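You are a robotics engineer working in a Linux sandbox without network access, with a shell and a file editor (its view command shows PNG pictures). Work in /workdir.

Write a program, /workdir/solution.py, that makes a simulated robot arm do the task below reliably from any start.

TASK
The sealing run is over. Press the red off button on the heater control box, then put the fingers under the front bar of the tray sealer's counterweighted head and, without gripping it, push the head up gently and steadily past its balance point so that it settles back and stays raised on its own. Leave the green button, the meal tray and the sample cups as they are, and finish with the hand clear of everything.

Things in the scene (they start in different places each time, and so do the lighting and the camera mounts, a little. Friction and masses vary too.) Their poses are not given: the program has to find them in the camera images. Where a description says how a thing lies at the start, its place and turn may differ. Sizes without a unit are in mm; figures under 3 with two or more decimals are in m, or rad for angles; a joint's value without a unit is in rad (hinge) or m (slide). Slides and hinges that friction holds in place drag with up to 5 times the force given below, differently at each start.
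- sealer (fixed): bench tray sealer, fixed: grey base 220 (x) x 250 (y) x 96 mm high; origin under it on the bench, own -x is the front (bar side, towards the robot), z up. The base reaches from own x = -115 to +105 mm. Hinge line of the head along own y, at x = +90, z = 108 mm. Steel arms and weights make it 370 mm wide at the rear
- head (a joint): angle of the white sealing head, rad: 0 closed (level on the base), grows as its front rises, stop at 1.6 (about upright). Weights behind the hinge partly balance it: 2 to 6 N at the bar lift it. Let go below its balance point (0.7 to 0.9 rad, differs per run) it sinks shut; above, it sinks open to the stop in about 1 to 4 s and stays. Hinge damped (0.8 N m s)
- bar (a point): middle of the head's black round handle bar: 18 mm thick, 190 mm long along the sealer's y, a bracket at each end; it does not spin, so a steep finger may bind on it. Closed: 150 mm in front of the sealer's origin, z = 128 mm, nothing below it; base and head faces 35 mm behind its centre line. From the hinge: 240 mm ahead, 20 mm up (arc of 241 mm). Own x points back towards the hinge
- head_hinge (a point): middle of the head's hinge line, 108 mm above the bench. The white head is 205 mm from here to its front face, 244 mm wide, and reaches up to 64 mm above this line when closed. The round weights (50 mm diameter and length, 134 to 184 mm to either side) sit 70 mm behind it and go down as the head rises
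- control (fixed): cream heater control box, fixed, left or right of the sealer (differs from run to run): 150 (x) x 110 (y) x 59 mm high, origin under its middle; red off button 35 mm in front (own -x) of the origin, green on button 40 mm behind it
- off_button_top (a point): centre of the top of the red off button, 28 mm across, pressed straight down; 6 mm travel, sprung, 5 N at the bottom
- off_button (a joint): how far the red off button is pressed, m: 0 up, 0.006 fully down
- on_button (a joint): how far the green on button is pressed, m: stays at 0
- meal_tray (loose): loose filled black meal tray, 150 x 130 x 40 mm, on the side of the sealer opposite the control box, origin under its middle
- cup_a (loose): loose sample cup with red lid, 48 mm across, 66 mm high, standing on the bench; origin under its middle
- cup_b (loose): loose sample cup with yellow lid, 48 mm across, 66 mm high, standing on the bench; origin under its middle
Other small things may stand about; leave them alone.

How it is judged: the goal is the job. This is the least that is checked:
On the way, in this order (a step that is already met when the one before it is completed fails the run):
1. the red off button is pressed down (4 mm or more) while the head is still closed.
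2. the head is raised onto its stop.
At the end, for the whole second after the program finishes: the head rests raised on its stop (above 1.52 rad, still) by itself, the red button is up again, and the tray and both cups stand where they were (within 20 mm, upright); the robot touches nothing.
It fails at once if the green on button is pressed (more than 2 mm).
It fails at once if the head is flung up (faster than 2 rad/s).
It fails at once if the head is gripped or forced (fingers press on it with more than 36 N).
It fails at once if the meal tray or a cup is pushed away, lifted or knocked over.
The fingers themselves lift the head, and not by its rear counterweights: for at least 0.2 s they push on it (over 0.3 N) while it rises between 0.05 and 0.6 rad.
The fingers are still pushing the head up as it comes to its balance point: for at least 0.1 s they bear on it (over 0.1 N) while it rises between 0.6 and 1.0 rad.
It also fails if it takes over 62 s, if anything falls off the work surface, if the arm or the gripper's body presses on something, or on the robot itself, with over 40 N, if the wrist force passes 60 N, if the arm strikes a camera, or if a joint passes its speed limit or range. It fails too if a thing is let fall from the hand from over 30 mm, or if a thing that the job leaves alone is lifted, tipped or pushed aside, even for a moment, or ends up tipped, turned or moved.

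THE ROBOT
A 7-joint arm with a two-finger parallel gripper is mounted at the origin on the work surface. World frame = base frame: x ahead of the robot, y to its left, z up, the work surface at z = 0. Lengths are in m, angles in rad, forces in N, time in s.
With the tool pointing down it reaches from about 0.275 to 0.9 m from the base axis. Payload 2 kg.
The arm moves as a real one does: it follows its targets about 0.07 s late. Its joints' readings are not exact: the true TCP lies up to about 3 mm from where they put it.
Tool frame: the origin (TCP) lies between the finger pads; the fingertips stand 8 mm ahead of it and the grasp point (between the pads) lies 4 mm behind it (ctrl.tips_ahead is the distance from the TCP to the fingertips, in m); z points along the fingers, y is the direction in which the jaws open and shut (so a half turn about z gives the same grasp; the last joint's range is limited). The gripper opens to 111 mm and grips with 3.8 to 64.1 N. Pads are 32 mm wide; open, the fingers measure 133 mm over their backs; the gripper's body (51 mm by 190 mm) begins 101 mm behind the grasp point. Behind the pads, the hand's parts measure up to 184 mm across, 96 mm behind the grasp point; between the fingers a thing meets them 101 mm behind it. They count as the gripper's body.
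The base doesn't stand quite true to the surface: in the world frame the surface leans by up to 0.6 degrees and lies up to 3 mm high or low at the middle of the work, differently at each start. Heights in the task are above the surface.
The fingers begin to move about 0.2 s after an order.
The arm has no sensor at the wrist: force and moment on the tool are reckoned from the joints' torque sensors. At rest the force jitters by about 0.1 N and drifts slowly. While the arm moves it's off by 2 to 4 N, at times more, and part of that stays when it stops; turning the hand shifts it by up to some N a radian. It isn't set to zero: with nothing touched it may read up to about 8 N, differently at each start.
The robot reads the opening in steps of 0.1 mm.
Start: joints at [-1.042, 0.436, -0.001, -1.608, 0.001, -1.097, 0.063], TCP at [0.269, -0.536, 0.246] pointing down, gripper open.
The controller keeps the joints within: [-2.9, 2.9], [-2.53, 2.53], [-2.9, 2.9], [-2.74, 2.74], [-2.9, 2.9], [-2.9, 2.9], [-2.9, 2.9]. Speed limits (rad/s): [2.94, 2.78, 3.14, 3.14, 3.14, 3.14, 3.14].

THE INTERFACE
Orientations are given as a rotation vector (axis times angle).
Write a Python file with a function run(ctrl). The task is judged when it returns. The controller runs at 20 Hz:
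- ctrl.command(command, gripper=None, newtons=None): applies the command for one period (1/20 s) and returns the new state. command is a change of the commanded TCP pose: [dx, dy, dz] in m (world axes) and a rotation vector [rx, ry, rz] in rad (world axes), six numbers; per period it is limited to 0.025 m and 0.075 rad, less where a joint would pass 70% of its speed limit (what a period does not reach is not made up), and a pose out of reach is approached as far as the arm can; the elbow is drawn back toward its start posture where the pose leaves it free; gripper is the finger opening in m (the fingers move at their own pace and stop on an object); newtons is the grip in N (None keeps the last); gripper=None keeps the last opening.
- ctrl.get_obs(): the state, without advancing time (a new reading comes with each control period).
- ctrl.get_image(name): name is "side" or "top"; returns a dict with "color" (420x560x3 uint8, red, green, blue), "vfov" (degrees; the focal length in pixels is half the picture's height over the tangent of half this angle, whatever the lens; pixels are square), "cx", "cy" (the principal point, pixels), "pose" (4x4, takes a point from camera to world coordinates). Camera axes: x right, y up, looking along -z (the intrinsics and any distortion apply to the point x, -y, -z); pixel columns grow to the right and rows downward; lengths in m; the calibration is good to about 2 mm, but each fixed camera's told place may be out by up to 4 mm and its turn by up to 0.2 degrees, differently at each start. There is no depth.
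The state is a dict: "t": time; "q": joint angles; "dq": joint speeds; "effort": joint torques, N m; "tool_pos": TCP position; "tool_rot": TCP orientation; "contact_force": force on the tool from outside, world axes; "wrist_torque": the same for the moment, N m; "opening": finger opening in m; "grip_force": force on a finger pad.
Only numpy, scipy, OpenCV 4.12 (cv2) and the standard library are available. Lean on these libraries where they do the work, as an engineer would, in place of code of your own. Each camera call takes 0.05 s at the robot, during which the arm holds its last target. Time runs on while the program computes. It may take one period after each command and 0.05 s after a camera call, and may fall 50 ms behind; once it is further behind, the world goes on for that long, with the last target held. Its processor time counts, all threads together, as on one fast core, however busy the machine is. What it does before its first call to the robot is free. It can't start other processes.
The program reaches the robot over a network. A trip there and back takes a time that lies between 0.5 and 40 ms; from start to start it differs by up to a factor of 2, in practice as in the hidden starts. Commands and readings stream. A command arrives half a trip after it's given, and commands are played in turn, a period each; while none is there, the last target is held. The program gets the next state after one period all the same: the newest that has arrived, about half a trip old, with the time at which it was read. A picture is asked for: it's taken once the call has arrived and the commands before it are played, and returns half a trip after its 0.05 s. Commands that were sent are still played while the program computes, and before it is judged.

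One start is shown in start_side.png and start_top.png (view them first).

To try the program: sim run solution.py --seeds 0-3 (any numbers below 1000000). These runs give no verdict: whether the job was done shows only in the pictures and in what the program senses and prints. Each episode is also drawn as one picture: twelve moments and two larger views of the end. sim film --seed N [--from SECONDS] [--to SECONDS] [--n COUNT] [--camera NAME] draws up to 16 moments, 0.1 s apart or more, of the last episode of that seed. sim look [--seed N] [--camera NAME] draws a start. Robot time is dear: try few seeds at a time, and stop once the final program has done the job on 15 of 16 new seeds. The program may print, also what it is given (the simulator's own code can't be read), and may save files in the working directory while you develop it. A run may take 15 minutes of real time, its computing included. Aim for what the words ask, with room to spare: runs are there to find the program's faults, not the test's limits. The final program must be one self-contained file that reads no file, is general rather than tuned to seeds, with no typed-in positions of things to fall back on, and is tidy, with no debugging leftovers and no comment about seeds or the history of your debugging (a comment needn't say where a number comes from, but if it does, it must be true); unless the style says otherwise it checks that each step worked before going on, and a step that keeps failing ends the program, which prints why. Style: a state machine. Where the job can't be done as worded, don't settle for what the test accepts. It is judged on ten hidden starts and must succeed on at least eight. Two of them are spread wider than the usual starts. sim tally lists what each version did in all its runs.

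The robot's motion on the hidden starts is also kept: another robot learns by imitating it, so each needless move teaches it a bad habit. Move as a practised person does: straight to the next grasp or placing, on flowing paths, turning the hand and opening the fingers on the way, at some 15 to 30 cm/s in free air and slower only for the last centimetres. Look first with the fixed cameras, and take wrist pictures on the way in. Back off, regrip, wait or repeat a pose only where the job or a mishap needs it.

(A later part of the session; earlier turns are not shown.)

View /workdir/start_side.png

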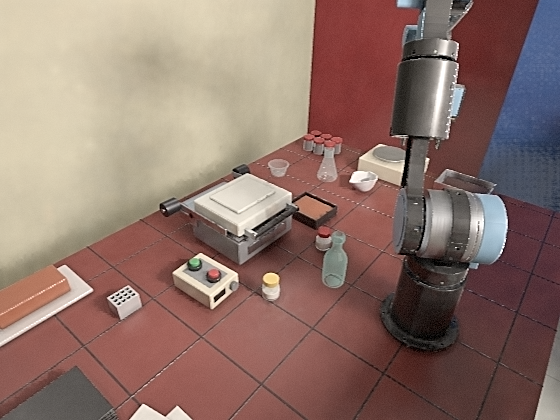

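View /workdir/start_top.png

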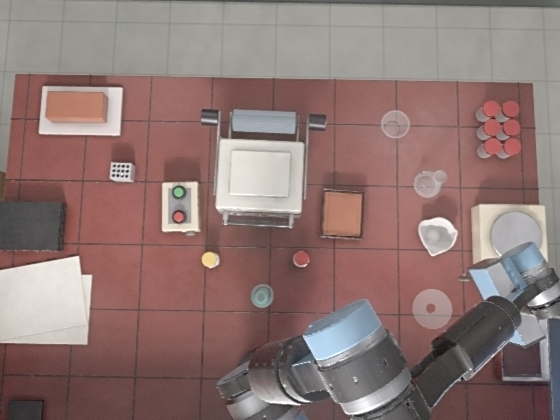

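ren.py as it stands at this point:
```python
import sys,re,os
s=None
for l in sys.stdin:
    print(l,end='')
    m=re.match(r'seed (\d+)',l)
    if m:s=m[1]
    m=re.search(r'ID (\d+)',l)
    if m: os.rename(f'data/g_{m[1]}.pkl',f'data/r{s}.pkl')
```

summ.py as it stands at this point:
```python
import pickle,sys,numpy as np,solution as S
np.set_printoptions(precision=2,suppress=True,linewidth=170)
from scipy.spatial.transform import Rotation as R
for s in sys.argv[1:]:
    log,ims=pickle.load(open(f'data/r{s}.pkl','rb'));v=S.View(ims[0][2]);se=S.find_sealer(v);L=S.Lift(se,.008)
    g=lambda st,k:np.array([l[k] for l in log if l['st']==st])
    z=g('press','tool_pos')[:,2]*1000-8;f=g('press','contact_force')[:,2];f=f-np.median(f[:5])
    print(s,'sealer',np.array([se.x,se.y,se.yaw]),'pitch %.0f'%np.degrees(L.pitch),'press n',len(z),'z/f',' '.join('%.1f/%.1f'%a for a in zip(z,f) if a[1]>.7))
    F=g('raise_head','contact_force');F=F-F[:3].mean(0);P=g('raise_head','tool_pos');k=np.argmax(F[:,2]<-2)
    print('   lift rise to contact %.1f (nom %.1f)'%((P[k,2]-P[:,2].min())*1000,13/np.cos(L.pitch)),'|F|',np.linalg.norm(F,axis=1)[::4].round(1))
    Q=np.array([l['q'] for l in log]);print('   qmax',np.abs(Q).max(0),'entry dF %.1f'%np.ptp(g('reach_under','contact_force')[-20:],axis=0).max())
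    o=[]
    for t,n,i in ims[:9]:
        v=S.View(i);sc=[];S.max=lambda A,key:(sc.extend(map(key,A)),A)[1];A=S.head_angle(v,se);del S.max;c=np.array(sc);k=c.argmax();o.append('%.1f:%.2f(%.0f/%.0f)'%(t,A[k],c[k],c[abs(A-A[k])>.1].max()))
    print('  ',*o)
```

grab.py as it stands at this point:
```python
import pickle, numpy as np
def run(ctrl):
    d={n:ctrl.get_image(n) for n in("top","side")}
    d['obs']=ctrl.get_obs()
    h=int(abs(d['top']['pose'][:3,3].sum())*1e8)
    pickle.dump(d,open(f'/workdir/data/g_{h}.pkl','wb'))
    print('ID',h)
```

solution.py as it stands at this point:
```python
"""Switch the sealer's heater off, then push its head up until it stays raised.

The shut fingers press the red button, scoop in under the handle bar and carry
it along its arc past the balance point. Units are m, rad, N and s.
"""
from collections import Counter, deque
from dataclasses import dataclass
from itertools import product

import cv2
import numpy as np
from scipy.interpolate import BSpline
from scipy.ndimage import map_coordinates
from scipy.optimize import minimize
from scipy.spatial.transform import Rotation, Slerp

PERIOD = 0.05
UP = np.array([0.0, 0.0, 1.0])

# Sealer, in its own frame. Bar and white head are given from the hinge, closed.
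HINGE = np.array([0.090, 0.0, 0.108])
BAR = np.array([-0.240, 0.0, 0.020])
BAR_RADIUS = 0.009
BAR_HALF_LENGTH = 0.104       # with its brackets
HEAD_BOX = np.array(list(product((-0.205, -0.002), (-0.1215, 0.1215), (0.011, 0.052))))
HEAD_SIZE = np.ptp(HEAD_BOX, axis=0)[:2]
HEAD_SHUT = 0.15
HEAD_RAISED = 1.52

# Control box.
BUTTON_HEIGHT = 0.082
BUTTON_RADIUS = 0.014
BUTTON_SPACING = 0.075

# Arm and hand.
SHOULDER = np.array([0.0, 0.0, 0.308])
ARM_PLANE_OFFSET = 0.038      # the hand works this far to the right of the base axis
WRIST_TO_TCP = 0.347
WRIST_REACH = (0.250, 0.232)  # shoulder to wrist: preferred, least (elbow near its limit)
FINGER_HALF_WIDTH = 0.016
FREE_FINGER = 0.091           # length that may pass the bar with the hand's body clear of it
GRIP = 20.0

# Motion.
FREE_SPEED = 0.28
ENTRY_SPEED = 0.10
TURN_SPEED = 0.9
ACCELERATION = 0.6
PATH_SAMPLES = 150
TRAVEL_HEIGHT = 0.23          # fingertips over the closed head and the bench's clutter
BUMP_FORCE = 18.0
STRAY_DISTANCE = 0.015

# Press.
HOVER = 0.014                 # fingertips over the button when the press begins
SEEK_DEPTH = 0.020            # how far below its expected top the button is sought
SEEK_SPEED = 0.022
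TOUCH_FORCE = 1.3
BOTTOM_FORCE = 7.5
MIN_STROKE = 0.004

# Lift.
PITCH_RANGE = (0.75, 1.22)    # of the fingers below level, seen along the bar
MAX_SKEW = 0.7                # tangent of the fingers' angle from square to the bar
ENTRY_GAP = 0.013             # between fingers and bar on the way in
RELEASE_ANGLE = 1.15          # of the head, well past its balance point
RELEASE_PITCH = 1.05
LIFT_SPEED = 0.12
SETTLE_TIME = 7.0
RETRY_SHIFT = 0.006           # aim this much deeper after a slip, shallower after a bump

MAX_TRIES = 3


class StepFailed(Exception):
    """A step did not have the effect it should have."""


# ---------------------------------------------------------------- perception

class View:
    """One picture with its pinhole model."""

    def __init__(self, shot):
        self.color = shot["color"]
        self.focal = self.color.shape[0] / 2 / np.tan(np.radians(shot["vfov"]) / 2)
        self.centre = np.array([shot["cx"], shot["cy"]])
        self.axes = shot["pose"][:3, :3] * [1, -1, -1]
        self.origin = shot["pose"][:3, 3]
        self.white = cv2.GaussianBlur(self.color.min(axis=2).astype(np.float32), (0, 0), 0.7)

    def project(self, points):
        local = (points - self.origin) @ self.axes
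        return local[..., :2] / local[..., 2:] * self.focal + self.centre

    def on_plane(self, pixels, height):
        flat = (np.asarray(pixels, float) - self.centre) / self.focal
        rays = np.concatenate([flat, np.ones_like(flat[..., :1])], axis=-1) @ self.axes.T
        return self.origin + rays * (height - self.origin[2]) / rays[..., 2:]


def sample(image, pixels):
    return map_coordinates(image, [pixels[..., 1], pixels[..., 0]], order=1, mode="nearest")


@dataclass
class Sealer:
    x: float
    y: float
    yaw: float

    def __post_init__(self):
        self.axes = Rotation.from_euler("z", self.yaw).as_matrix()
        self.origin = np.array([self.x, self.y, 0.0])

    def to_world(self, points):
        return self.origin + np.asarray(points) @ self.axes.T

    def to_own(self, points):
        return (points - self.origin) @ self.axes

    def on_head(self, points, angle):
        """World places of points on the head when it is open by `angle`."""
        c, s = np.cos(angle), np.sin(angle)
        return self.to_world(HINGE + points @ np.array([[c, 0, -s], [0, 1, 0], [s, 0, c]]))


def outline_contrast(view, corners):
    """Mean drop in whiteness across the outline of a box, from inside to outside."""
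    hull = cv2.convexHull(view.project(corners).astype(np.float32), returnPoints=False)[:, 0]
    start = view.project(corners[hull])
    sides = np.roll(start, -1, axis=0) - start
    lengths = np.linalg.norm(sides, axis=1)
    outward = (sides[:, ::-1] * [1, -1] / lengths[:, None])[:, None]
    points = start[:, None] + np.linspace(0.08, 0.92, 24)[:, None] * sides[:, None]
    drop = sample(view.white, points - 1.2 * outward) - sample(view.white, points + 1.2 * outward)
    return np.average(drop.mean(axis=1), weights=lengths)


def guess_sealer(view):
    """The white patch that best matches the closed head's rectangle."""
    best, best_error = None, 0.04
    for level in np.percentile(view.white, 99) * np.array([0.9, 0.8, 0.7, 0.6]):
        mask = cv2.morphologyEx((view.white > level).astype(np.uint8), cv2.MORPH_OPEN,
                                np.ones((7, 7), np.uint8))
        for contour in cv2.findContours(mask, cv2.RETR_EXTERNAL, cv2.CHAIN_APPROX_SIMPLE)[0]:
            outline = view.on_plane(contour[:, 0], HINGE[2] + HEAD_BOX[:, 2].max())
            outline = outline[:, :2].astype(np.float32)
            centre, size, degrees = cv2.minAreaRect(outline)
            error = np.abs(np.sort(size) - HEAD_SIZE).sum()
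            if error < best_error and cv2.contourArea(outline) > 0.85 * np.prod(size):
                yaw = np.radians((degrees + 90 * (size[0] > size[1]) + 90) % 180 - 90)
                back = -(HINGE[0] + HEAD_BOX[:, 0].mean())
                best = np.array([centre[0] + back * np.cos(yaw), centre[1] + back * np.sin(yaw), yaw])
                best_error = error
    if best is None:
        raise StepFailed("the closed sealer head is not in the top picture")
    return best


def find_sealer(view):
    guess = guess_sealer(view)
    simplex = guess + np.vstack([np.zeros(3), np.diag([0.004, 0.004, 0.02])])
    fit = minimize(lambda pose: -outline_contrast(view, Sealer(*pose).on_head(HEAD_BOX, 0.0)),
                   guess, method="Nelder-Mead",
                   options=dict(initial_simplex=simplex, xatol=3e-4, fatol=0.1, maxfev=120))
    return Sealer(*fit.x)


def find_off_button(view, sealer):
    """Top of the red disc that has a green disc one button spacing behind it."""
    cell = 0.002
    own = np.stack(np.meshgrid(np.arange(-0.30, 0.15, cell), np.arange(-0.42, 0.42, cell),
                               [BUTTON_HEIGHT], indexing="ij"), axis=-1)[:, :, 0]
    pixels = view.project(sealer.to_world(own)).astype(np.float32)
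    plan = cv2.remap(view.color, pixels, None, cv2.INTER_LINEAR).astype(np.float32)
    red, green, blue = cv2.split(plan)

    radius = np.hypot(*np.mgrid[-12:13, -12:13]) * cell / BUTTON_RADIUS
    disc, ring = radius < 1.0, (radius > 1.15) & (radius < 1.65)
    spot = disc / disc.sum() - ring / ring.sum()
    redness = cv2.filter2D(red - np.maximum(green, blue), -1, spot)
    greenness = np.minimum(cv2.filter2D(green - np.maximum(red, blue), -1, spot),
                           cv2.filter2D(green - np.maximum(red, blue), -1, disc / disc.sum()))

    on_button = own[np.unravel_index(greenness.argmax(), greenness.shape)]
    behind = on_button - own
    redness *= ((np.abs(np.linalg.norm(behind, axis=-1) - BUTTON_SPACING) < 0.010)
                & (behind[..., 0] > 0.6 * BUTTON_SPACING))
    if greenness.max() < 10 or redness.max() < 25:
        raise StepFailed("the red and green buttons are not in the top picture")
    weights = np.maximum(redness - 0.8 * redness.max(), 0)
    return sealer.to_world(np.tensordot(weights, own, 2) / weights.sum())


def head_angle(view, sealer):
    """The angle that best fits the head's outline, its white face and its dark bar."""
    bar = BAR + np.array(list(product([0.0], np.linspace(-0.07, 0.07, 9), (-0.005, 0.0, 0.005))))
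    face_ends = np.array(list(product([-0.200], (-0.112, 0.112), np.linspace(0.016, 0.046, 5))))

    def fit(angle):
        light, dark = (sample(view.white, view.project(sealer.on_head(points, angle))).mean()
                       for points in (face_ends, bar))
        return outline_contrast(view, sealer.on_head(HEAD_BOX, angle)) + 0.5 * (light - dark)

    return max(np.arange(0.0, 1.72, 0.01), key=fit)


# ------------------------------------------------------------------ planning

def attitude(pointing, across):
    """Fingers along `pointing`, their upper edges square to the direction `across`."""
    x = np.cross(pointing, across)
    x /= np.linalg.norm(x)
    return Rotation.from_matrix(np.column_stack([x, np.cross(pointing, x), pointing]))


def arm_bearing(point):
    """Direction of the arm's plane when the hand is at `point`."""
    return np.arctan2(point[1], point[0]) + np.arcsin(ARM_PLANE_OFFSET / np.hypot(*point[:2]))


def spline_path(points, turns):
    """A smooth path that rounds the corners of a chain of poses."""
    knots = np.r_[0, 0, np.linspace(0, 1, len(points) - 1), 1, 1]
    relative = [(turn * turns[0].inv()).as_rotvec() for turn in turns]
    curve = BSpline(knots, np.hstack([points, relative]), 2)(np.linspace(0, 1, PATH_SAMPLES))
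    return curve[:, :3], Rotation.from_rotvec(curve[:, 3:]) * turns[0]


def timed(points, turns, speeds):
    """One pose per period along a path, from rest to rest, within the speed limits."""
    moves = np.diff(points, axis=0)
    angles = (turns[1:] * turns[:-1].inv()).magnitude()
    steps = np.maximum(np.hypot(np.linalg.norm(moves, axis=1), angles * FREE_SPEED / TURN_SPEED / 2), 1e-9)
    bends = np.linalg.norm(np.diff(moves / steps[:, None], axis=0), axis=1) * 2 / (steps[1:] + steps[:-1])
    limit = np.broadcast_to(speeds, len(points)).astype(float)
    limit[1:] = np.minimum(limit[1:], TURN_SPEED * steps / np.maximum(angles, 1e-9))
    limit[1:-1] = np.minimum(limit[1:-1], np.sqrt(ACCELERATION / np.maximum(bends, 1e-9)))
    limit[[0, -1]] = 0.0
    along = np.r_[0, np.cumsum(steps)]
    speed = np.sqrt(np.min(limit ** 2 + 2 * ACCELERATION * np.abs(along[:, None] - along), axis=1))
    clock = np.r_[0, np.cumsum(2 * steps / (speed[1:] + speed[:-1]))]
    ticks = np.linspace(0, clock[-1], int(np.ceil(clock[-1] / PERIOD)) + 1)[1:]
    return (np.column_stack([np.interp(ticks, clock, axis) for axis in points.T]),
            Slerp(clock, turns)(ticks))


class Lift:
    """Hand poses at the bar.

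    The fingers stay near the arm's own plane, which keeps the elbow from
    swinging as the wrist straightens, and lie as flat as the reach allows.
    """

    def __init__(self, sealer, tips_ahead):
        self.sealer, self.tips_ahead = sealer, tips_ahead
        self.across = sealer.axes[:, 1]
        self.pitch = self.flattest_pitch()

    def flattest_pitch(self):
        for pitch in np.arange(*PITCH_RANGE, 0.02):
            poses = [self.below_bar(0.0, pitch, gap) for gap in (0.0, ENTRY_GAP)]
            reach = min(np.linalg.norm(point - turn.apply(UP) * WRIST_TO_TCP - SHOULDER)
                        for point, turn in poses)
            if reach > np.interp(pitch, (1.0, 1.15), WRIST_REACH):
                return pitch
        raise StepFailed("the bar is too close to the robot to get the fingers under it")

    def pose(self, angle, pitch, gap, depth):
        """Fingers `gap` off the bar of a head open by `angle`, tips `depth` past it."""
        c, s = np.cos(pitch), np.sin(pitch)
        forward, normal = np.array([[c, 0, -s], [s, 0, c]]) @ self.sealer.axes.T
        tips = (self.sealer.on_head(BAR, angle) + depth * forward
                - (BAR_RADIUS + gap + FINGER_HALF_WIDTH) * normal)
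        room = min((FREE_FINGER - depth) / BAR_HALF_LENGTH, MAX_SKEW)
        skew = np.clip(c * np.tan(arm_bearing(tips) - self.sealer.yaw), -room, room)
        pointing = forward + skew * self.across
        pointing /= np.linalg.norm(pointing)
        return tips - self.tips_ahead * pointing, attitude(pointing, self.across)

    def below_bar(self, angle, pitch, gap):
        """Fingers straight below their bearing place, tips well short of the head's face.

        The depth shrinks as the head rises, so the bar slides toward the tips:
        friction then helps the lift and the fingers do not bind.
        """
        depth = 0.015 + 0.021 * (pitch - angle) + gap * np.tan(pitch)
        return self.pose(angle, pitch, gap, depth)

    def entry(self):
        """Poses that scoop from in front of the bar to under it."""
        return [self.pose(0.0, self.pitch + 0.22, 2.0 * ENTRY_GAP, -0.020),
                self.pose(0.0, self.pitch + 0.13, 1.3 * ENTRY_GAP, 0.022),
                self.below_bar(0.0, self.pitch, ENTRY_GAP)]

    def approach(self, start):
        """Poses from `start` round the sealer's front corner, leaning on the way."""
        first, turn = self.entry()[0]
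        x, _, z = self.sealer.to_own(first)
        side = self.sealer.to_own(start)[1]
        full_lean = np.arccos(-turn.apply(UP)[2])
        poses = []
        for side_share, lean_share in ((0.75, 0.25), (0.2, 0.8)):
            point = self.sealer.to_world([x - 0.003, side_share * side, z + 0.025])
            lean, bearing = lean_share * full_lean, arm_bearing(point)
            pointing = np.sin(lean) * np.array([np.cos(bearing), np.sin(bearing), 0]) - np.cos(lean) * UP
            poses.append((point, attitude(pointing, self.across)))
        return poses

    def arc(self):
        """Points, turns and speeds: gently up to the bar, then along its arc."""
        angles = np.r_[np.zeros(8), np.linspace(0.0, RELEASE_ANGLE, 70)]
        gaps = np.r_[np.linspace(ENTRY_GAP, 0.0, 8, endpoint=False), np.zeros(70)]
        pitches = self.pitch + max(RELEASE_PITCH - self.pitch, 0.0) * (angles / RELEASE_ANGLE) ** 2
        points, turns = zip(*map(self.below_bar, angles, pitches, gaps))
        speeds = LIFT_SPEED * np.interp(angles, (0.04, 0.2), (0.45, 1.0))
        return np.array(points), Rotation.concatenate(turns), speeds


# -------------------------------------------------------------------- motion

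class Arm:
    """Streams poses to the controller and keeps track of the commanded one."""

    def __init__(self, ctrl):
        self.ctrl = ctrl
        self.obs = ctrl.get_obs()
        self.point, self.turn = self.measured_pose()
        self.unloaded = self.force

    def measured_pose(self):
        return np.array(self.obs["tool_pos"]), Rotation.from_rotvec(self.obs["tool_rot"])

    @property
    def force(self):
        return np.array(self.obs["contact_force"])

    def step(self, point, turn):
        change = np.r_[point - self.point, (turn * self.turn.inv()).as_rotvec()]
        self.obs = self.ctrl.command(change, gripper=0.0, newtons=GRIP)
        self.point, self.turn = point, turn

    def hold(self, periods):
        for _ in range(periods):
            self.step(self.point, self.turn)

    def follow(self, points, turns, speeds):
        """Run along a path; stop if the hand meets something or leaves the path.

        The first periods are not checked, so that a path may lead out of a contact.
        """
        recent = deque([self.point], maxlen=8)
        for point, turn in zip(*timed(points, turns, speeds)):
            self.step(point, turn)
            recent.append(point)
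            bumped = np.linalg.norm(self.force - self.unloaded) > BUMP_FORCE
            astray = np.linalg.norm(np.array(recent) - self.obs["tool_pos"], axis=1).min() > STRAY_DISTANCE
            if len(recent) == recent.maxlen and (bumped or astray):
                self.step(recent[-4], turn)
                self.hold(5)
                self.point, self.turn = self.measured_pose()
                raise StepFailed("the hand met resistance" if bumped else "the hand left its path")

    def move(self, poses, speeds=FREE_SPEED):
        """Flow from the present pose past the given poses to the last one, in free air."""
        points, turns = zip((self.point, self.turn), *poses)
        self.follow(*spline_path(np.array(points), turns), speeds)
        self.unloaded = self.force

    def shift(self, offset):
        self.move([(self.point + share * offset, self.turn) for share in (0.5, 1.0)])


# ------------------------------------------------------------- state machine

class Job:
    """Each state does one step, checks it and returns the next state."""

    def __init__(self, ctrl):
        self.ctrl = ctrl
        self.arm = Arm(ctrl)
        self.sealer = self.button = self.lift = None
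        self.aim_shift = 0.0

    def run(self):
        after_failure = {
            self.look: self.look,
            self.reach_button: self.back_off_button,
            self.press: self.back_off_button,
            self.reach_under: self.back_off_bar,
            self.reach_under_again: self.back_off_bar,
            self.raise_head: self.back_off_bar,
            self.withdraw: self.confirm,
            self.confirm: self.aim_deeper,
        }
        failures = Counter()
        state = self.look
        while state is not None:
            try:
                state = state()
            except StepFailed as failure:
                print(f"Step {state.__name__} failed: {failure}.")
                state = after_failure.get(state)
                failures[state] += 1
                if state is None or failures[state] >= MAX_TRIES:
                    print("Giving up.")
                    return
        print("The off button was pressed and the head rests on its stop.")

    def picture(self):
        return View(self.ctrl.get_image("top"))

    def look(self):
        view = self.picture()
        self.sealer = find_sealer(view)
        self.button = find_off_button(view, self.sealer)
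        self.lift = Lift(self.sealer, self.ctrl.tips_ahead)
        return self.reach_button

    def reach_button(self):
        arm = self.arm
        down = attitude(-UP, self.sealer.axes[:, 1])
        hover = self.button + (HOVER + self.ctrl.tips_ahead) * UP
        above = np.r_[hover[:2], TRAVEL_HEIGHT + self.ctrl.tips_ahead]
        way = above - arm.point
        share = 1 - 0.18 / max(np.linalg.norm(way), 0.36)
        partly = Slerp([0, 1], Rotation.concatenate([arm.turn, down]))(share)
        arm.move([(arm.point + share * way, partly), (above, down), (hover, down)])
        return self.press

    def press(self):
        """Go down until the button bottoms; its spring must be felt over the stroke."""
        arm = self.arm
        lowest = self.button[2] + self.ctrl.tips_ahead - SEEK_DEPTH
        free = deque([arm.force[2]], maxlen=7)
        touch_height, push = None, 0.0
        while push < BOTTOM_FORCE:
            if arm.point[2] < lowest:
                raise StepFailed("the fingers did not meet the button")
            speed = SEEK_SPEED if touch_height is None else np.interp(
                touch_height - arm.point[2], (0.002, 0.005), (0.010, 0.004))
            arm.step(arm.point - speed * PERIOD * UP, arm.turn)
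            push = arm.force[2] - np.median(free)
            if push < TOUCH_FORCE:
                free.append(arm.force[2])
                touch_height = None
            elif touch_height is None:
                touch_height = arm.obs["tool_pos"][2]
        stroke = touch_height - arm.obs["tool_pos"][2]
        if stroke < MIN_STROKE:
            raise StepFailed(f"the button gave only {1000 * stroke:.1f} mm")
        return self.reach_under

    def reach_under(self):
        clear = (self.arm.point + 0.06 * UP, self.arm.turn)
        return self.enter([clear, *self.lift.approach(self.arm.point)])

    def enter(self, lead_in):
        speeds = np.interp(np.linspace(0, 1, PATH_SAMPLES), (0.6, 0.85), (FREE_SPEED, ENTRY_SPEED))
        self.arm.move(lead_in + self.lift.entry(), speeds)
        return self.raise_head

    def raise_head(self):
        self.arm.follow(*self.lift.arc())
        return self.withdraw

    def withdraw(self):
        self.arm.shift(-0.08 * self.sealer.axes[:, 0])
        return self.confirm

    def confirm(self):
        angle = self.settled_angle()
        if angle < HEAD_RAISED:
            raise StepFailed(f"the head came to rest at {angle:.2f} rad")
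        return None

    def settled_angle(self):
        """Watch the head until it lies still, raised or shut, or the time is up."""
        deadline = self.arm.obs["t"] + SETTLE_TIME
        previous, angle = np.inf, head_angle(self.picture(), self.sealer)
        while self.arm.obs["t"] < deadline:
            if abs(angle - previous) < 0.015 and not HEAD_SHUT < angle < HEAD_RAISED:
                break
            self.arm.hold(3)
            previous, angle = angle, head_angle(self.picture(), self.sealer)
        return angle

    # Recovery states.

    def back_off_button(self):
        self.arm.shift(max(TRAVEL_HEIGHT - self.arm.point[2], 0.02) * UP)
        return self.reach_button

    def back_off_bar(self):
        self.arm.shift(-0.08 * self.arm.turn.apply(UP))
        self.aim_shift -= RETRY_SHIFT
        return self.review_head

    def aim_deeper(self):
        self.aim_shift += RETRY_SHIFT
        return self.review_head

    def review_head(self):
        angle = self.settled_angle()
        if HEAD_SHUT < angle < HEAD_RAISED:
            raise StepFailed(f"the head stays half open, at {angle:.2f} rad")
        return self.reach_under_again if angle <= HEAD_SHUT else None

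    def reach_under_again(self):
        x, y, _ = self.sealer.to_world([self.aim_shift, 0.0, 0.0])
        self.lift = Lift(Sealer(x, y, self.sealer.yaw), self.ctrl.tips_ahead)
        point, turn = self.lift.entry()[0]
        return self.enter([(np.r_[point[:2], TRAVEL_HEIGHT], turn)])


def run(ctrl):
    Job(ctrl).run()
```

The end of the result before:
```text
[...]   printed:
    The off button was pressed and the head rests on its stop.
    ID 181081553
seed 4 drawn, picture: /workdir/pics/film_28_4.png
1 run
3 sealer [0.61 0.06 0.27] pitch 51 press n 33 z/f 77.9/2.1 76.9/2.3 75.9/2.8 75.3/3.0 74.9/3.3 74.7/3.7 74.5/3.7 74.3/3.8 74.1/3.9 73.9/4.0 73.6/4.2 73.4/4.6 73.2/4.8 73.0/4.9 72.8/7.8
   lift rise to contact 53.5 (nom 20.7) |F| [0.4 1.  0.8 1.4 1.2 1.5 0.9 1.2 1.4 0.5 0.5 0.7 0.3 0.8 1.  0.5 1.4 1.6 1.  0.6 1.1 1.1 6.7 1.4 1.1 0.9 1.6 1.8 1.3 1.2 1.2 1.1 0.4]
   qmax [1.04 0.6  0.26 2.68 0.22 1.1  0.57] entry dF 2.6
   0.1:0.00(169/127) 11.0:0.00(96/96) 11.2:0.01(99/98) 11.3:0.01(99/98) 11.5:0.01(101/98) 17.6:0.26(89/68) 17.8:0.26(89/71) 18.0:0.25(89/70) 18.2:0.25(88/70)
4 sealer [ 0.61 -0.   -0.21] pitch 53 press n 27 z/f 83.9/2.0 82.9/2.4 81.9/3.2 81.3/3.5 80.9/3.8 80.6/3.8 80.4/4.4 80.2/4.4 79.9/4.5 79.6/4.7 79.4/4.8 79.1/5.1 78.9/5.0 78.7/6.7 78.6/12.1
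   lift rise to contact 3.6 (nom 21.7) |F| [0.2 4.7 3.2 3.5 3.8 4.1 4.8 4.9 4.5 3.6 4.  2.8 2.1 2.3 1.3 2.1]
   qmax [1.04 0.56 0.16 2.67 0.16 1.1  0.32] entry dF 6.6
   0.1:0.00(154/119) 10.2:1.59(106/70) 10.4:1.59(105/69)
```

```bash
cd /workdir; python - <<'E'
import pickle,cv2,numpy as np
log,ims=pickle.load(open('data/r3.pkl','rb'))
cv2.imwrite('pics/z.png',np.hstack([cv2.resize(ims[k][2]['color'][60:260,170:370,::-1],None,fx=4,fy=4,interpolation=cv2.INTER_CUBIC) for k in(2,-1)]))
E
```

View /workdir/pics/z.png

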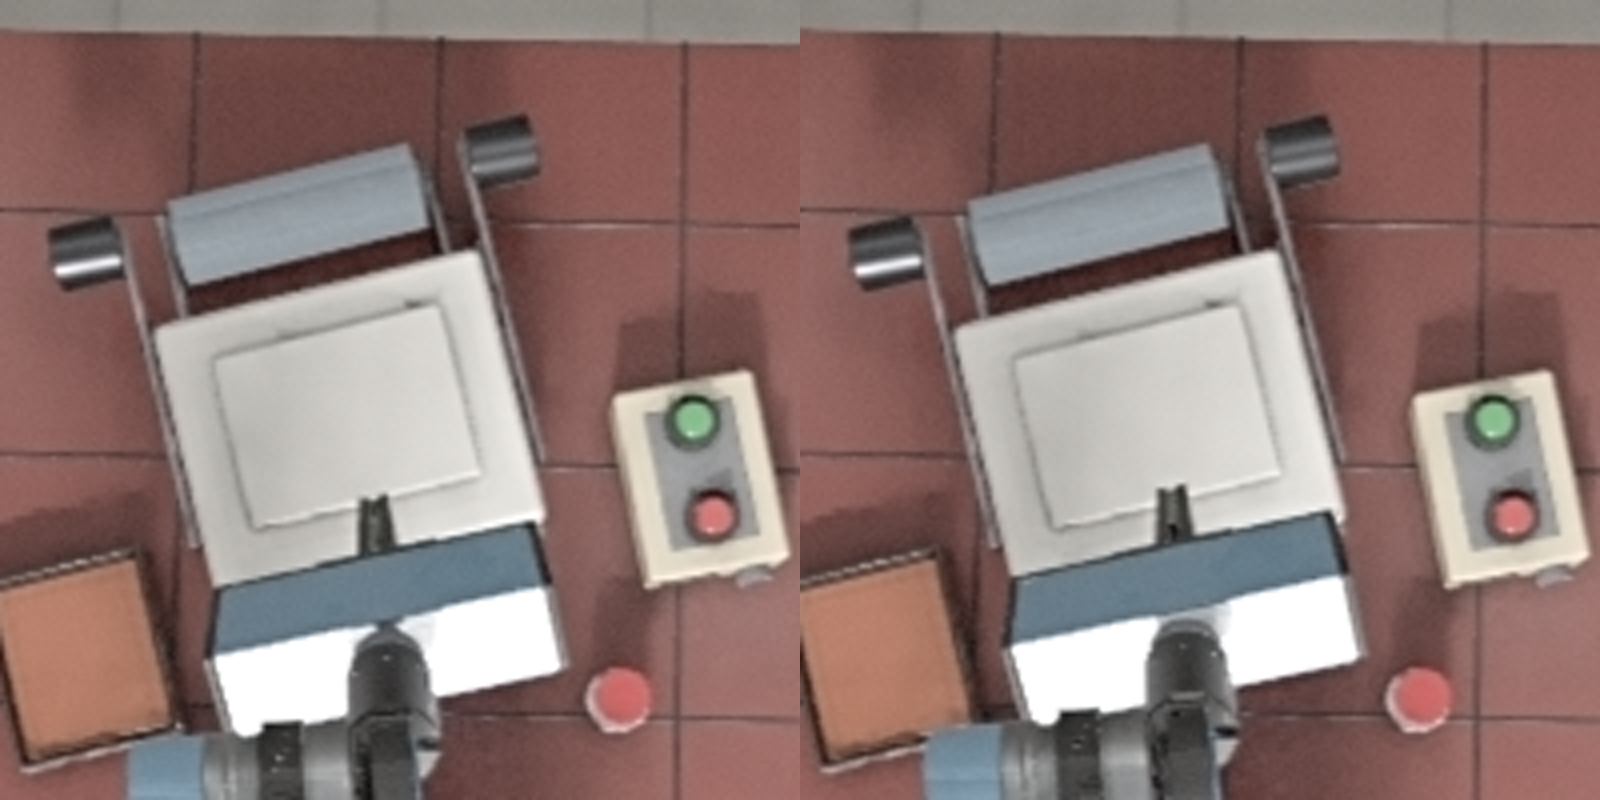

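```bash
cd /workdir; sed -i 's/^HEAD_SHUT = 0.15/HEAD_SHUT = 0.6               # a head that lies still below its balance point is shut/; s/RETRY_SHIFT = 0.006/RETRY_SHIFT = 0.010/' solution.py
for f in "-0.026 3" "0.027 4"; do set -- $f; cat solution.py devtail.py > fault.py; cat >> fault.py <<E
_L=Lift.__init__
def _i(s,se,t):
    x,y,_=se.to_world([$1,0,0]);_L(s,Sealer(x,y,se.yaw),t)
Lift.__init__=_i
E
sim run fault.py --seeds $2 | python ren.py; done; python summ.py 3 4
```

```text
seed 3: ran (19.35 s, 0.12 s of it while the program computed)
  peaks (forces smoothed over 0.04 s; joint_speed as a share of its limit): {'wrist_N': 14.17, 'joint_speed': 0.41}
  printed:
    Step confirm failed: the head came to rest at 0.01 rad.
    The off button was pressed and the head rests on its stop.
    ID 180790098
seed 3 drawn, picture: /workdir/pics/film_29_3.png
1 run
seed 4: ran (11.68 s)
  peaks (forces smoothed over 0.04 s; joint_speed as a share of its limit): {'wrist_N': 32.07, 'joint_speed': 0.34}
  printed:
    The off button was pressed and the head rests on its stop.
    ID 181081553
seed 4 drawn, picture: /workdir/pics/film_30_4.png
1 run
3 sealer [0.61 0.06 0.27] pitch 51 press n 33 z/f 77.9/2.1 76.9/2.3 75.9/2.8 75.3/3.0 74.9/3.3 74.7/3.7 74.5/3.7 74.3/3.8 74.1/3.9 73.9/4.0 73.6/4.2 73.4/4.6 73.2/4.8 73.0/4.9 72.8/7.8
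   lift rise to contact 44.4 (nom 20.7) |F| [ 0.4  1.   0.8  1.4  1.2  1.5  0.9  1.2  1.4  0.5  0.5  0.7  0.3  0.8  1.   0.5  1.4  1.9  0.9  1.1  1.   4.9  5.8  7.1 11.  13.5  8.2  5.2  1.3  1.1  1.9  1.7  1. ]
   qmax [1.04 0.6  0.26 2.68 0.22 1.1  0.57] entry dF 2.6
   0.1:0.00(169/127) 11.0:0.00(96/96) 11.2:0.01(99/98) 11.3:0.01(99/98) 11.5:0.01(101/98) 17.4:1.54(110/70) 17.7:1.58(111/73) 18.0:1.58(111/73)
4 sealer [ 0.61 -0.   -0.21] pitch 53 press n 27 z/f 83.9/2.0 82.9/2.4 81.9/3.2 81.3/3.5 80.9/3.8 80.6/3.8 80.4/4.4 80.2/4.4 79.9/4.5 79.6/4.7 79.4/4.8 79.1/5.1 78.9/5.0 78.7/6.7 78.6/12.1
   lift rise to contact 0.0 (nom 21.7) |F| [18.8 26.  25.6 18.8 22.6 26.5 26.  26.1 26.8 24.9 25.  24.5 24.5 24.  23.4 21.9]
   qmax [1.04 0.57 0.18 2.68 0.18 1.1  0.32] entry dF 15.9
   0.1:0.00(154/119) 10.2:1.59(107/70) 10.4:1.59(106/69)
```

```bash
cd /workdir; cat solution.py
```

```text
"""Switch the sealer's heater off, then push its head up until it stays raised.

The shut fingers press the red button, scoop in under the handle bar and carry
it along its arc past the balance point. Units are m, rad, N and s.
"""
from collections import Counter, deque
from dataclasses import dataclass
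from itertools import product

import cv2
import numpy as np
from scipy.interpolate import BSpline
from scipy.ndimage import map_coordinates
from scipy.optimize import minimize
from scipy.spatial.transform import Rotation, Slerp

PERIOD = 0.05
UP = np.array([0.0, 0.0, 1.0])

# Sealer, in its own frame. Bar and white head are given from the hinge, closed.
HINGE = np.array([0.090, 0.0, 0.108])
BAR = np.array([-0.240, 0.0, 0.020])
BAR_RADIUS = 0.009
BAR_HALF_LENGTH = 0.104       # with its brackets
HEAD_BOX = np.array(list(product((-0.205, -0.002), (-0.1215, 0.1215), (0.011, 0.052))))
HEAD_SIZE = np.ptp(HEAD_BOX, axis=0)[:2]
HEAD_SHUT = 0.6               # a head that lies still below its balance point is shut
HEAD_RAISED = 1.52

# Control box.
BUTTON_HEIGHT = 0.082
BUTTON_RADIUS = 0.014
BUTTON_SPACING = 0.075

# Arm and hand.
SHOULDER = np.array([0.0, 0.0, 0.308])
ARM_PLANE_OFFSET = 0.038      # the hand works this far to the right of the base axis
WRIST_TO_TCP = 0.347
WRIST_REACH = (0.250, 0.232)  # shoulder to wrist: preferred, least (elbow near its limit)
FINGER_HALF_WIDTH = 0.016
FREE_FINGER = 0.091           # length that may pass the bar with the hand's body clear of it
GRIP = 20.0

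# Motion.
FREE_SPEED = 0.28
ENTRY_SPEED = 0.10
TURN_SPEED = 0.9
ACCELERATION = 0.6
PATH_SAMPLES = 150
TRAVEL_HEIGHT = 0.23          # fingertips over the closed head and the bench's clutter
BUMP_FORCE = 18.0
STRAY_DISTANCE = 0.015

# Press.
HOVER = 0.014                 # fingertips over the button when the press begins
SEEK_DEPTH = 0.020            # how far below its expected top the button is sought
SEEK_SPEED = 0.022
TOUCH_FORCE = 1.3
BOTTOM_FORCE = 7.5
MIN_STROKE = 0.004

# Lift.
PITCH_RANGE = (0.75, 1.22)    # of the fingers below level, seen along the bar
MAX_SKEW = 0.7                # tangent of the fingers' angle from square to the bar
ENTRY_GAP = 0.013             # between fingers and bar on the way in
RELEASE_ANGLE = 1.15          # of the head, well past its balance point
RELEASE_PITCH = 1.05
LIFT_SPEED = 0.12
SETTLE_TIME = 7.0
RETRY_SHIFT = 0.010           # aim this much deeper after a slip, shallower after a bump

MAX_TRIES = 3


class StepFailed(Exception):
    """A step did not have the effect it should have."""


# ---------------------------------------------------------------- perception

class View:
    """One picture with its pinhole model."""

    def __init__(self, shot):
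        self.color = shot["color"]
        self.focal = self.color.shape[0] / 2 / np.tan(np.radians(shot["vfov"]) / 2)
        self.centre = np.array([shot["cx"], shot["cy"]])
        self.axes = shot["pose"][:3, :3] * [1, -1, -1]
        self.origin = shot["pose"][:3, 3]
        self.white = cv2.GaussianBlur(self.color.min(axis=2).astype(np.float32), (0, 0), 0.7)

    def project(self, points):
        local = (points - self.origin) @ self.axes
        return local[..., :2] / local[..., 2:] * self.focal + self.centre

    def on_plane(self, pixels, height):
        flat = (np.asarray(pixels, float) - self.centre) / self.focal
        rays = np.concatenate([flat, np.ones_like(flat[..., :1])], axis=-1) @ self.axes.T
        return self.origin + rays * (height - self.origin[2]) / rays[..., 2:]


def sample(image, pixels):
    return map_coordinates(image, [pixels[..., 1], pixels[..., 0]], order=1, mode="nearest")


@dataclass
class Sealer:
    x: float
    y: float
    yaw: float

    def __post_init__(self):
        self.axes = Rotation.from_euler("z", self.yaw).as_matrix()
        self.origin = np.array([self.x, self.y, 0.0])

    def to_world(self, points):
        return self.origin + np.asarray(points) @ self.axes.T

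    def to_own(self, points):
        return (points - self.origin) @ self.axes

    def on_head(self, points, angle):
        """World places of points on the head when it is open by `angle`."""
        c, s = np.cos(angle), np.sin(angle)
        return self.to_world(HINGE + points @ np.array([[c, 0, -s], [0, 1, 0], [s, 0, c]]))


def outline_contrast(view, corners):
    """Mean drop in whiteness across the outline of a box, from inside to outside."""
    hull = cv2.convexHull(view.project(corners).astype(np.float32), returnPoints=False)[:, 0]
    start = view.project(corners[hull])
    sides = np.roll(start, -1, axis=0) - start
    lengths = np.linalg.norm(sides, axis=1)
    outward = (sides[:, ::-1] * [1, -1] / lengths[:, None])[:, None]
    points = start[:, None] + np.linspace(0.08, 0.92, 24)[:, None] * sides[:, None]
    drop = sample(view.white, points - 1.2 * outward) - sample(view.white, points + 1.2 * outward)
    return np.average(drop.mean(axis=1), weights=lengths)


def guess_sealer(view):
    """The white patch that best matches the closed head's rectangle."""
    best, best_error = None, 0.04
    for level in np.percentile(view.white, 99) * np.array([0.9, 0.8, 0.7, 0.6]):
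        mask = cv2.morphologyEx((view.white > level).astype(np.uint8), cv2.MORPH_OPEN,
                                np.ones((7, 7), np.uint8))
        for contour in cv2.findContours(mask, cv2.RETR_EXTERNAL, cv2.CHAIN_APPROX_SIMPLE)[0]:
            outline = view.on_plane(contour[:, 0], HINGE[2] + HEAD_BOX[:, 2].max())
            outline = outline[:, :2].astype(np.float32)
            centre, size, degrees = cv2.minAreaRect(outline)
            error = np.abs(np.sort(size) - HEAD_SIZE).sum()
            if error < best_error and cv2.contourArea(outline) > 0.85 * np.prod(size):
                yaw = np.radians((degrees + 90 * (size[0] > size[1]) + 90) % 180 - 90)
                back = -(HINGE[0] + HEAD_BOX[:, 0].mean())
                best = np.array([centre[0] + back * np.cos(yaw), centre[1] + back * np.sin(yaw), yaw])
                best_error = error
    if best is None:
        raise StepFailed("the closed sealer head is not in the top picture")
    return best


def find_sealer(view):
    guess = guess_sealer(view)
    simplex = guess + np.vstack([np.zeros(3), np.diag([0.004, 0.004, 0.02])])
    fit = minimize(lambda pose: -outline_contrast(view, Sealer(*pose).on_head(HEAD_BOX, 0.0)),
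                   guess, method="Nelder-Mead",
                   options=dict(initial_simplex=simplex, xatol=3e-4, fatol=0.1, maxfev=120))
    return Sealer(*fit.x)


def find_off_button(view, sealer):
    """Top of the red disc that has a green disc one button spacing behind it."""
    cell = 0.002
    own = np.stack(np.meshgrid(np.arange(-0.30, 0.15, cell), np.arange(-0.42, 0.42, cell),
                               [BUTTON_HEIGHT], indexing="ij"), axis=-1)[:, :, 0]
    pixels = view.project(sealer.to_world(own)).astype(np.float32)
    plan = cv2.remap(view.color, pixels, None, cv2.INTER_LINEAR).astype(np.float32)
    red, green, blue = cv2.split(plan)

    radius = np.hypot(*np.mgrid[-12:13, -12:13]) * cell / BUTTON_RADIUS
    disc, ring = radius < 1.0, (radius > 1.15) & (radius < 1.65)
    spot = disc / disc.sum() - ring / ring.sum()
    redness = cv2.filter2D(red - np.maximum(green, blue), -1, spot)
    greenness = np.minimum(cv2.filter2D(green - np.maximum(red, blue), -1, spot),
                           cv2.filter2D(green - np.maximum(red, blue), -1, disc / disc.sum()))

    on_button = own[np.unravel_index(greenness.argmax(), greenness.shape)]
    behind = on_button - own
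    redness *= ((np.abs(np.linalg.norm(behind, axis=-1) - BUTTON_SPACING) < 0.010)
                & (behind[..., 0] > 0.6 * BUTTON_SPACING))
    if greenness.max() < 10 or redness.max() < 25:
        raise StepFailed("the red and green buttons are not in the top picture")
    weights = np.maximum(redness - 0.8 * redness.max(), 0)
    return sealer.to_world(np.tensordot(weights, own, 2) / weights.sum())


def head_angle(view, sealer):
    """The angle that best fits the head's outline, its white face and its dark bar."""
    bar = BAR + np.array(list(product([0.0], np.linspace(-0.07, 0.07, 9), (-0.005, 0.0, 0.005))))
    face_ends = np.array(list(product([-0.200], (-0.112, 0.112), np.linspace(0.016, 0.046, 5))))

    def fit(angle):
        light, dark = (sample(view.white, view.project(sealer.on_head(points, angle))).mean()
                       for points in (face_ends, bar))
        return outline_contrast(view, sealer.on_head(HEAD_BOX, angle)) + 0.5 * (light - dark)

    return max(np.arange(0.0, 1.72, 0.01), key=fit)


# ------------------------------------------------------------------ planning

def attitude(pointing, across):
    """Fingers along `pointing`, their upper edges square to the direction `across`."""
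    x = np.cross(pointing, across)
    x /= np.linalg.norm(x)
    return Rotation.from_matrix(np.column_stack([x, np.cross(pointing, x), pointing]))


def arm_bearing(point):
    """Direction of the arm's plane when the hand is at `point`."""
    return np.arctan2(point[1], point[0]) + np.arcsin(ARM_PLANE_OFFSET / np.hypot(*point[:2]))


def spline_path(points, turns):
    """A smooth path that rounds the corners of a chain of poses."""
    knots = np.r_[0, 0, np.linspace(0, 1, len(points) - 1), 1, 1]
    relative = [(turn * turns[0].inv()).as_rotvec() for turn in turns]
    curve = BSpline(knots, np.hstack([points, relative]), 2)(np.linspace(0, 1, PATH_SAMPLES))
    return curve[:, :3], Rotation.from_rotvec(curve[:, 3:]) * turns[0]


def timed(points, turns, speeds):
    """One pose per period along a path, from rest to rest, within the speed limits."""
    moves = np.diff(points, axis=0)
    angles = (turns[1:] * turns[:-1].inv()).magnitude()
    steps = np.maximum(np.hypot(np.linalg.norm(moves, axis=1), angles * FREE_SPEED / TURN_SPEED / 2), 1e-9)
    bends = np.linalg.norm(np.diff(moves / steps[:, None], axis=0), axis=1) * 2 / (steps[1:] + steps[:-1])
    limit = np.broadcast_to(speeds, len(points)).astype(float)
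    limit[1:] = np.minimum(limit[1:], TURN_SPEED * steps / np.maximum(angles, 1e-9))
    limit[1:-1] = np.minimum(limit[1:-1], np.sqrt(ACCELERATION / np.maximum(bends, 1e-9)))
    limit[[0, -1]] = 0.0
    along = np.r_[0, np.cumsum(steps)]
    speed = np.sqrt(np.min(limit ** 2 + 2 * ACCELERATION * np.abs(along[:, None] - along), axis=1))
    clock = np.r_[0, np.cumsum(2 * steps / (speed[1:] + speed[:-1]))]
    ticks = np.linspace(0, clock[-1], int(np.ceil(clock[-1] / PERIOD)) + 1)[1:]
    return (np.column_stack([np.interp(ticks, clock, axis) for axis in points.T]),
            Slerp(clock, turns)(ticks))


class Lift:
    """Hand poses at the bar.

    The fingers stay near the arm's own plane, which keeps the elbow from
    swinging as the wrist straightens, and lie as flat as the reach allows.
    """

    def __init__(self, sealer, tips_ahead):
        self.sealer, self.tips_ahead = sealer, tips_ahead
        self.across = sealer.axes[:, 1]
        self.pitch = self.flattest_pitch()

    def flattest_pitch(self):
        for pitch in np.arange(*PITCH_RANGE, 0.02):
            poses = [self.below_bar(0.0, pitch, gap) for gap in (0.0, ENTRY_GAP)]
            reach = min(np.linalg.norm(point - turn.apply(UP) * WRIST_TO_TCP - SHOULDER)
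                        for point, turn in poses)
            if reach > np.interp(pitch, (1.0, 1.15), WRIST_REACH):
                return pitch
        raise StepFailed("the bar is too close to the robot to get the fingers under it")

    def pose(self, angle, pitch, gap, depth):
        """Fingers `gap` off the bar of a head open by `angle`, tips `depth` past it."""
        c, s = np.cos(pitch), np.sin(pitch)
        forward, normal = np.array([[c, 0, -s], [s, 0, c]]) @ self.sealer.axes.T
        tips = (self.sealer.on_head(BAR, angle) + depth * forward
                - (BAR_RADIUS + gap + FINGER_HALF_WIDTH) * normal)
        room = min((FREE_FINGER - depth) / BAR_HALF_LENGTH, MAX_SKEW)
        skew = np.clip(c * np.tan(arm_bearing(tips) - self.sealer.yaw), -room, room)
        pointing = forward + skew * self.across
        pointing /= np.linalg.norm(pointing)
        return tips - self.tips_ahead * pointing, attitude(pointing, self.across)

    def below_bar(self, angle, pitch, gap):
        """Fingers straight below their bearing place, tips well short of the head's face.

        The depth shrinks as the head rises, so the bar slides toward the tips:
        friction then helps the lift and the fingers do not bind.
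        """
        depth = 0.015 + 0.021 * (pitch - angle) + gap * np.tan(pitch)
        return self.pose(angle, pitch, gap, depth)

    def entry(self):
        """Poses that scoop from in front of the bar to under it."""
        return [self.pose(0.0, self.pitch + 0.22, 2.0 * ENTRY_GAP, -0.020),
                self.pose(0.0, self.pitch + 0.13, 1.3 * ENTRY_GAP, 0.022),
                self.below_bar(0.0, self.pitch, ENTRY_GAP)]

    def approach(self, start):
        """Poses from `start` round the sealer's front corner, leaning on the way."""
        first, turn = self.entry()[0]
        x, _, z = self.sealer.to_own(first)
        side = self.sealer.to_own(start)[1]
        full_lean = np.arccos(-turn.apply(UP)[2])
        poses = []
        for side_share, lean_share in ((0.75, 0.25), (0.2, 0.8)):
            point = self.sealer.to_world([x - 0.003, side_share * side, z + 0.025])
            lean, bearing = lean_share * full_lean, arm_bearing(point)
            pointing = np.sin(lean) * np.array([np.cos(bearing), np.sin(bearing), 0]) - np.cos(lean) * UP
            poses.append((point, attitude(pointing, self.across)))
        return poses

    def arc(self):
        """Points, turns and speeds: gently up to the bar, then along its arc."""
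        angles = np.r_[np.zeros(8), np.linspace(0.0, RELEASE_ANGLE, 70)]
        gaps = np.r_[np.linspace(ENTRY_GAP, 0.0, 8, endpoint=False), np.zeros(70)]
        pitches = self.pitch + max(RELEASE_PITCH - self.pitch, 0.0) * (angles / RELEASE_ANGLE) ** 2
        points, turns = zip(*map(self.below_bar, angles, pitches, gaps))
        speeds = LIFT_SPEED * np.interp(angles, (0.04, 0.2), (0.45, 1.0))
        return np.array(points), Rotation.concatenate(turns), speeds


# -------------------------------------------------------------------- motion

class Arm:
    """Streams poses to the controller and keeps track of the commanded one."""

    def __init__(self, ctrl):
        self.ctrl = ctrl
        self.obs = ctrl.get_obs()
        self.point, self.turn = self.measured_pose()
        self.unloaded = self.force

    def measured_pose(self):
        return np.array(self.obs["tool_pos"]), Rotation.from_rotvec(self.obs["tool_rot"])

    @property
    def force(self):
        return np.array(self.obs["contact_force"])

    def step(self, point, turn):
        change = np.r_[point - self.point, (turn * self.turn.inv()).as_rotvec()]
        self.obs = self.ctrl.command(change, gripper=0.0, newtons=GRIP)
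        self.point, self.turn = point, turn

    def hold(self, periods):
        for _ in range(periods):
            self.step(self.point, self.turn)

    def follow(self, points, turns, speeds):
        """Run along a path; stop if the hand meets something or leaves the path.

        The first periods are not checked, so that a path may lead out of a contact.
        """
        recent = deque([self.point], maxlen=8)
        for point, turn in zip(*timed(points, turns, speeds)):
            self.step(point, turn)
            recent.append(point)
            bumped = np.linalg.norm(self.force - self.unloaded) > BUMP_FORCE
            astray = np.linalg.norm(np.array(recent) - self.obs["tool_pos"], axis=1).min() > STRAY_DISTANCE
            if len(recent) == recent.maxlen and (bumped or astray):
                self.step(recent[-4], turn)
                self.hold(5)
                self.point, self.turn = self.measured_pose()
                raise StepFailed("the hand met resistance" if bumped else "the hand left its path")

    def move(self, poses, speeds=FREE_SPEED):
        """Flow from the present pose past the given poses to the last one, in free air."""
        points, turns = zip((self.point, self.turn), *poses)
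        self.follow(*spline_path(np.array(points), turns), speeds)
        self.unloaded = self.force

    def shift(self, offset):
        self.move([(self.point + share * offset, self.turn) for share in (0.5, 1.0)])


# ------------------------------------------------------------- state machine

class Job:
    """Each state does one step, checks it and returns the next state."""

    def __init__(self, ctrl):
        self.ctrl = ctrl
        self.arm = Arm(ctrl)
        self.sealer = self.button = self.lift = None
        self.aim_shift = 0.0

    def run(self):
        after_failure = {
            self.look: self.look,
            self.reach_button: self.back_off_button,
            self.press: self.back_off_button,
            self.reach_under: self.back_off_bar,
            self.reach_under_again: self.back_off_bar,
            self.raise_head: self.back_off_bar,
            self.withdraw: self.confirm,
            self.confirm: self.aim_deeper,
        }
        failures = Counter()
        state = self.look
        while state is not None:
            try:
                state = state()
            except StepFailed as failure:
                print(f"Step {state.__name__} failed: {failure}.")
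                state = after_failure.get(state)
                failures[state] += 1
                if state is None or failures[state] >= MAX_TRIES:
                    print("Giving up.")
                    return
        print("The off button was pressed and the head rests on its stop.")

    def picture(self):
        return View(self.ctrl.get_image("top"))

    def look(self):
        view = self.picture()
        self.sealer = find_sealer(view)
        self.button = find_off_button(view, self.sealer)
        self.lift = Lift(self.sealer, self.ctrl.tips_ahead)
        return self.reach_button

    def reach_button(self):
        arm = self.arm
        down = attitude(-UP, self.sealer.axes[:, 1])
        hover = self.button + (HOVER + self.ctrl.tips_ahead) * UP
        above = np.r_[hover[:2], TRAVEL_HEIGHT + self.ctrl.tips_ahead]
        way = above - arm.point
        share = 1 - 0.18 / max(np.linalg.norm(way), 0.36)
        partly = Slerp([0, 1], Rotation.concatenate([arm.turn, down]))(share)
        arm.move([(arm.point + share * way, partly), (above, down), (hover, down)])
        return self.press

    def press(self):
        """Go down until the button bottoms; its spring must be felt over the stroke."""
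        arm = self.arm
        lowest = self.button[2] + self.ctrl.tips_ahead - SEEK_DEPTH
        free = deque([arm.force[2]], maxlen=7)
        touch_height, push = None, 0.0
        while push < BOTTOM_FORCE:
            if arm.point[2] < lowest:
                raise StepFailed("the fingers did not meet the button")
            speed = SEEK_SPEED if touch_height is None else np.interp(
                touch_height - arm.point[2], (0.002, 0.005), (0.010, 0.004))
            arm.step(arm.point - speed * PERIOD * UP, arm.turn)
            push = arm.force[2] - np.median(free)
            if push < TOUCH_FORCE:
                free.append(arm.force[2])
                touch_height = None
            elif touch_height is None:
                touch_height = arm.obs["tool_pos"][2]
        stroke = touch_height - arm.obs["tool_pos"][2]
        if stroke < MIN_STROKE:
            raise StepFailed(f"the button gave only {1000 * stroke:.1f} mm")
        return self.reach_under

    def reach_under(self):
        clear = (self.arm.point + 0.06 * UP, self.arm.turn)
        return self.enter([clear, *self.lift.approach(self.arm.point)])

    def enter(self, lead_in):
        speeds = np.interp(np.linspace(0, 1, PATH_SAMPLES), (0.6, 0.85), (FREE_SPEED, ENTRY_SPEED))
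        self.arm.move(lead_in + self.lift.entry(), speeds)
        return self.raise_head

    def raise_head(self):
        self.arm.follow(*self.lift.arc())
        return self.withdraw

    def withdraw(self):
        self.arm.shift(-0.08 * self.sealer.axes[:, 0])
        return self.confirm

    def confirm(self):
        angle = self.settled_angle()
        if angle < HEAD_RAISED:
            raise StepFailed(f"the head came to rest at {angle:.2f} rad")
        return None

    def settled_angle(self):
        """Watch the head until it lies still, raised or shut, or the time is up."""
        deadline = self.arm.obs["t"] + SETTLE_TIME
        previous, angle = np.inf, head_angle(self.picture(), self.sealer)
        while self.arm.obs["t"] < deadline:
            if abs(angle - previous) < 0.015 and not HEAD_SHUT < angle < HEAD_RAISED:
                break
            self.arm.hold(3)
            previous, angle = angle, head_angle(self.picture(), self.sealer)
        return angle

    # Recovery states.

    def back_off_button(self):
        self.arm.shift(max(TRAVEL_HEIGHT - self.arm.point[2], 0.02) * UP)
        return self.reach_button

    def back_off_bar(self):
        self.arm.shift(-0.08 * self.arm.turn.apply(UP))
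        self.aim_shift -= RETRY_SHIFT
        return self.review_head

    def aim_deeper(self):
        self.aim_shift += RETRY_SHIFT
        return self.review_head

    def review_head(self):
        angle = self.settled_angle()
        if HEAD_SHUT < angle < HEAD_RAISED:
            raise StepFailed(f"the head stays half open, at {angle:.2f} rad")
        return self.reach_under_again if angle <= HEAD_SHUT else None

    def reach_under_again(self):
        x, y, _ = self.sealer.to_world([self.aim_shift, 0.0, 0.0])
        self.lift = Lift(Sealer(x, y, self.sealer.yaw), self.ctrl.tips_ahead)
        point, turn = self.lift.entry()[0]
        return self.enter([(np.r_[point[:2], TRAVEL_HEIGHT], turn)])


def run(ctrl):
    Job(ctrl).run()
```

```bash
cd /workdir; sed -i 's/np.array(\[0.9, 0.8, 0.7, 0.6\])/np.linspace(0.9, 0.5, 5)/' solution.py; sim run grab.py --seeds 20-43 | python ren.py >/dev/null
cat > pm.py <<'E'
import pickle,os,numpy as np,solution as S,cv2
np.set_printoptions(precision=3,suppress=True)
rg=np.random.default_rng(0)
for s in range(44):
    d=pickle.load(open(f'data/{"s" if s<20 else "r"}{s}.pkl','rb'))['top'];v=S.View(d);se=S.find_sealer(v);b=S.find_off_button(v,se);e=[]
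    for g in([.5,.5,.5],[1.25,1.25,1.25],[1,.88,.72],[.8,.9,1.05]):
        v2=S.View(dict(d,color=np.clip(d['color']*np.array(g)+rg.normal(0,4,d['color'].shape),0,255).astype(np.uint8)))
        try:s2=S.find_sealer(v2);b2=S.find_off_button(v2,s2);e.append('%.1f/%.1f'%(1e3*np.linalg.norm(s2.on_head(S.BAR,0)-se.on_head(S.BAR,0)),1e3*np.linalg.norm(b2-b)))
        except S.StepFailed as x:e.append(str(x)[4:14])
    print(s,np.array([se.x,se.y,se.yaw]),se.to_own(b)[:2],'r %.3f'%np.hypot(*se.on_head(S.BAR,0)[:2]),*e)
E
python pm.py
```

```text
0 [ 0.61   0.022 -0.13 ] [-0.142 -0.241] r 0.463 0.0/0.2 0.2/0.3 0.0/0.3 red and gr
1 [ 0.67  -0.026  0.174] [-0.14  -0.253] r 0.525 0.1/0.7 0.4/0.2 0.1/0.1 red and gr
2 [ 0.661  0.004 -0.439] [-0.151 -0.242] r 0.529 0.0/0.2 0.4/0.4 0.0/0.2 0.2/0.8
3 [0.615 0.058 0.269] [-0.136 -0.25 ] r 0.470 0.1/0.1 0.2/0.4 0.1/0.1 0.1/1.9
4 [ 0.614 -0.001 -0.21 ] [-0.133 -0.244] r 0.468 0.0/0.3 0.1/0.1 0.1/0.1 0.1/0.7
5 [0.592 0.11  0.278] [-0.155  0.247] r 0.453 0.0/0.5 0.0/0.1 0.0/0.4 0.2/1.6
6 [ 0.588  0.053 -0.191] [-0.127  0.25 ] r 0.448 0.2/0.3 0.4/0.2 0.1/0.2 0.2/0.9
7 [ 0.573 -0.057 -0.308] [-0.132 -0.249] r 0.430 0.1/0.5 0.2/0.5 0.1/0.0 0.1/0.4
8 [ 0.626 -0.065 -0.309] [-0.132  0.246] r 0.483 0.0/0.2 0.2/0.2 0.0/0.3 0.1/1.9
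9 [ 0.607 -0.061  0.154] [-0.136  0.25 ] r 0.467 0.0/0.2 0.2/0.5 0.0/0.1 0.1/1.4
10 [ 0.651 -0.028 -0.273] [-0.145 -0.242] r 0.507 0.1/0.1 0.4/0.3 0.1/0.2 red and gr
11 [ 0.654 -0.035 -0.215] [-0.152  0.254] r 0.507 0.1/0.2 0.2/0.3 0.0/0.3 0.2/0.8
12 [0.606 0.157 0.107] [-0.131 -0.24 ] r 0.478 0.0/0.9 0.4/0.2 0.0/0.2 0.2/1.2
13 [0.594 0.104 0.323] [-0.13  -0.237] r 0.456 0.2/0.4 0.2/0.2 0.1/0.4 0.4/1.2
14 [ 0.681  0.01  -0.128] [-0.137  0.246] r 0.533 0.2/0.4 0.2/0.1 0.1/0.1 0.1/0.6
15 [ 0.582 -0.019 -0.432] [-0.14   0.242] r 0.448 0.0/0.2 0.3/0.1 0.0/0.2 0.1/1.1
16 [ 0.657 -0.113 -0.31 ] [-0.156 -0.245] r 0.519 0.0/1.0 0.3/0.2 0.0/0.2 0.1/1.8
17 [0.678 0.067 0.338] [-0.151  0.245] r 0.537 0.1/0.2 0.4/0.2 0.1/0.1 0.0/0.9
18 [ 0.556  0.135 -0.297] [-0.126  0.246] r 0.450 0.2/0.8 0.5/0.3 0.1/0.4 0.4/1.2
19 [ 0.602  0.157 -0.043] [-0.146  0.249] r 0.481 0.0/0.5 0.4/0.1 0.2/0.3 0.1/0.3
20 [0.58  0.048 0.191] [-0.145  0.237] r 0.433 0.1/0.1 0.1/0.0 0.0/0.3 0.2/1.3
21 [ 0.578 -0.041 -0.324] [-0.139  0.256] r 0.436 0.1/0.9 0.0/0.1 0.1/0.5 red and gr
22 [ 0.598 -0.031  0.213] [-0.143  0.252] r 0.456 0.1/0.5 0.2/0.2 0.1/0.2 0.3/1.0
23 [ 0.624 -0.068 -0.333] [-0.135 -0.247] r 0.483 0.0/0.3 0.2/0.1 0.1/0.2 0.1/0.7
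Traceback (most recent call last):
  File "/workdir/pm.py", line 5, in <module>
    d=pickle.load(open(f'data/{"s" if s<20 else "r"}{s}.pkl','rb'))['top'];v=S.View(d);se=S.find_sealer(v);b=S.find_off_button(v,se);e=[]
                                                                                                             ~~~~~~~~~~~~~~~~~^^^^^^
  File "/workdir/solution.py", line 191, in find_off_button
    raise StepFailed("the red and green buttons are not in the top picture")
solution.StepFailed: the red and green buttons are not in the top picture
```

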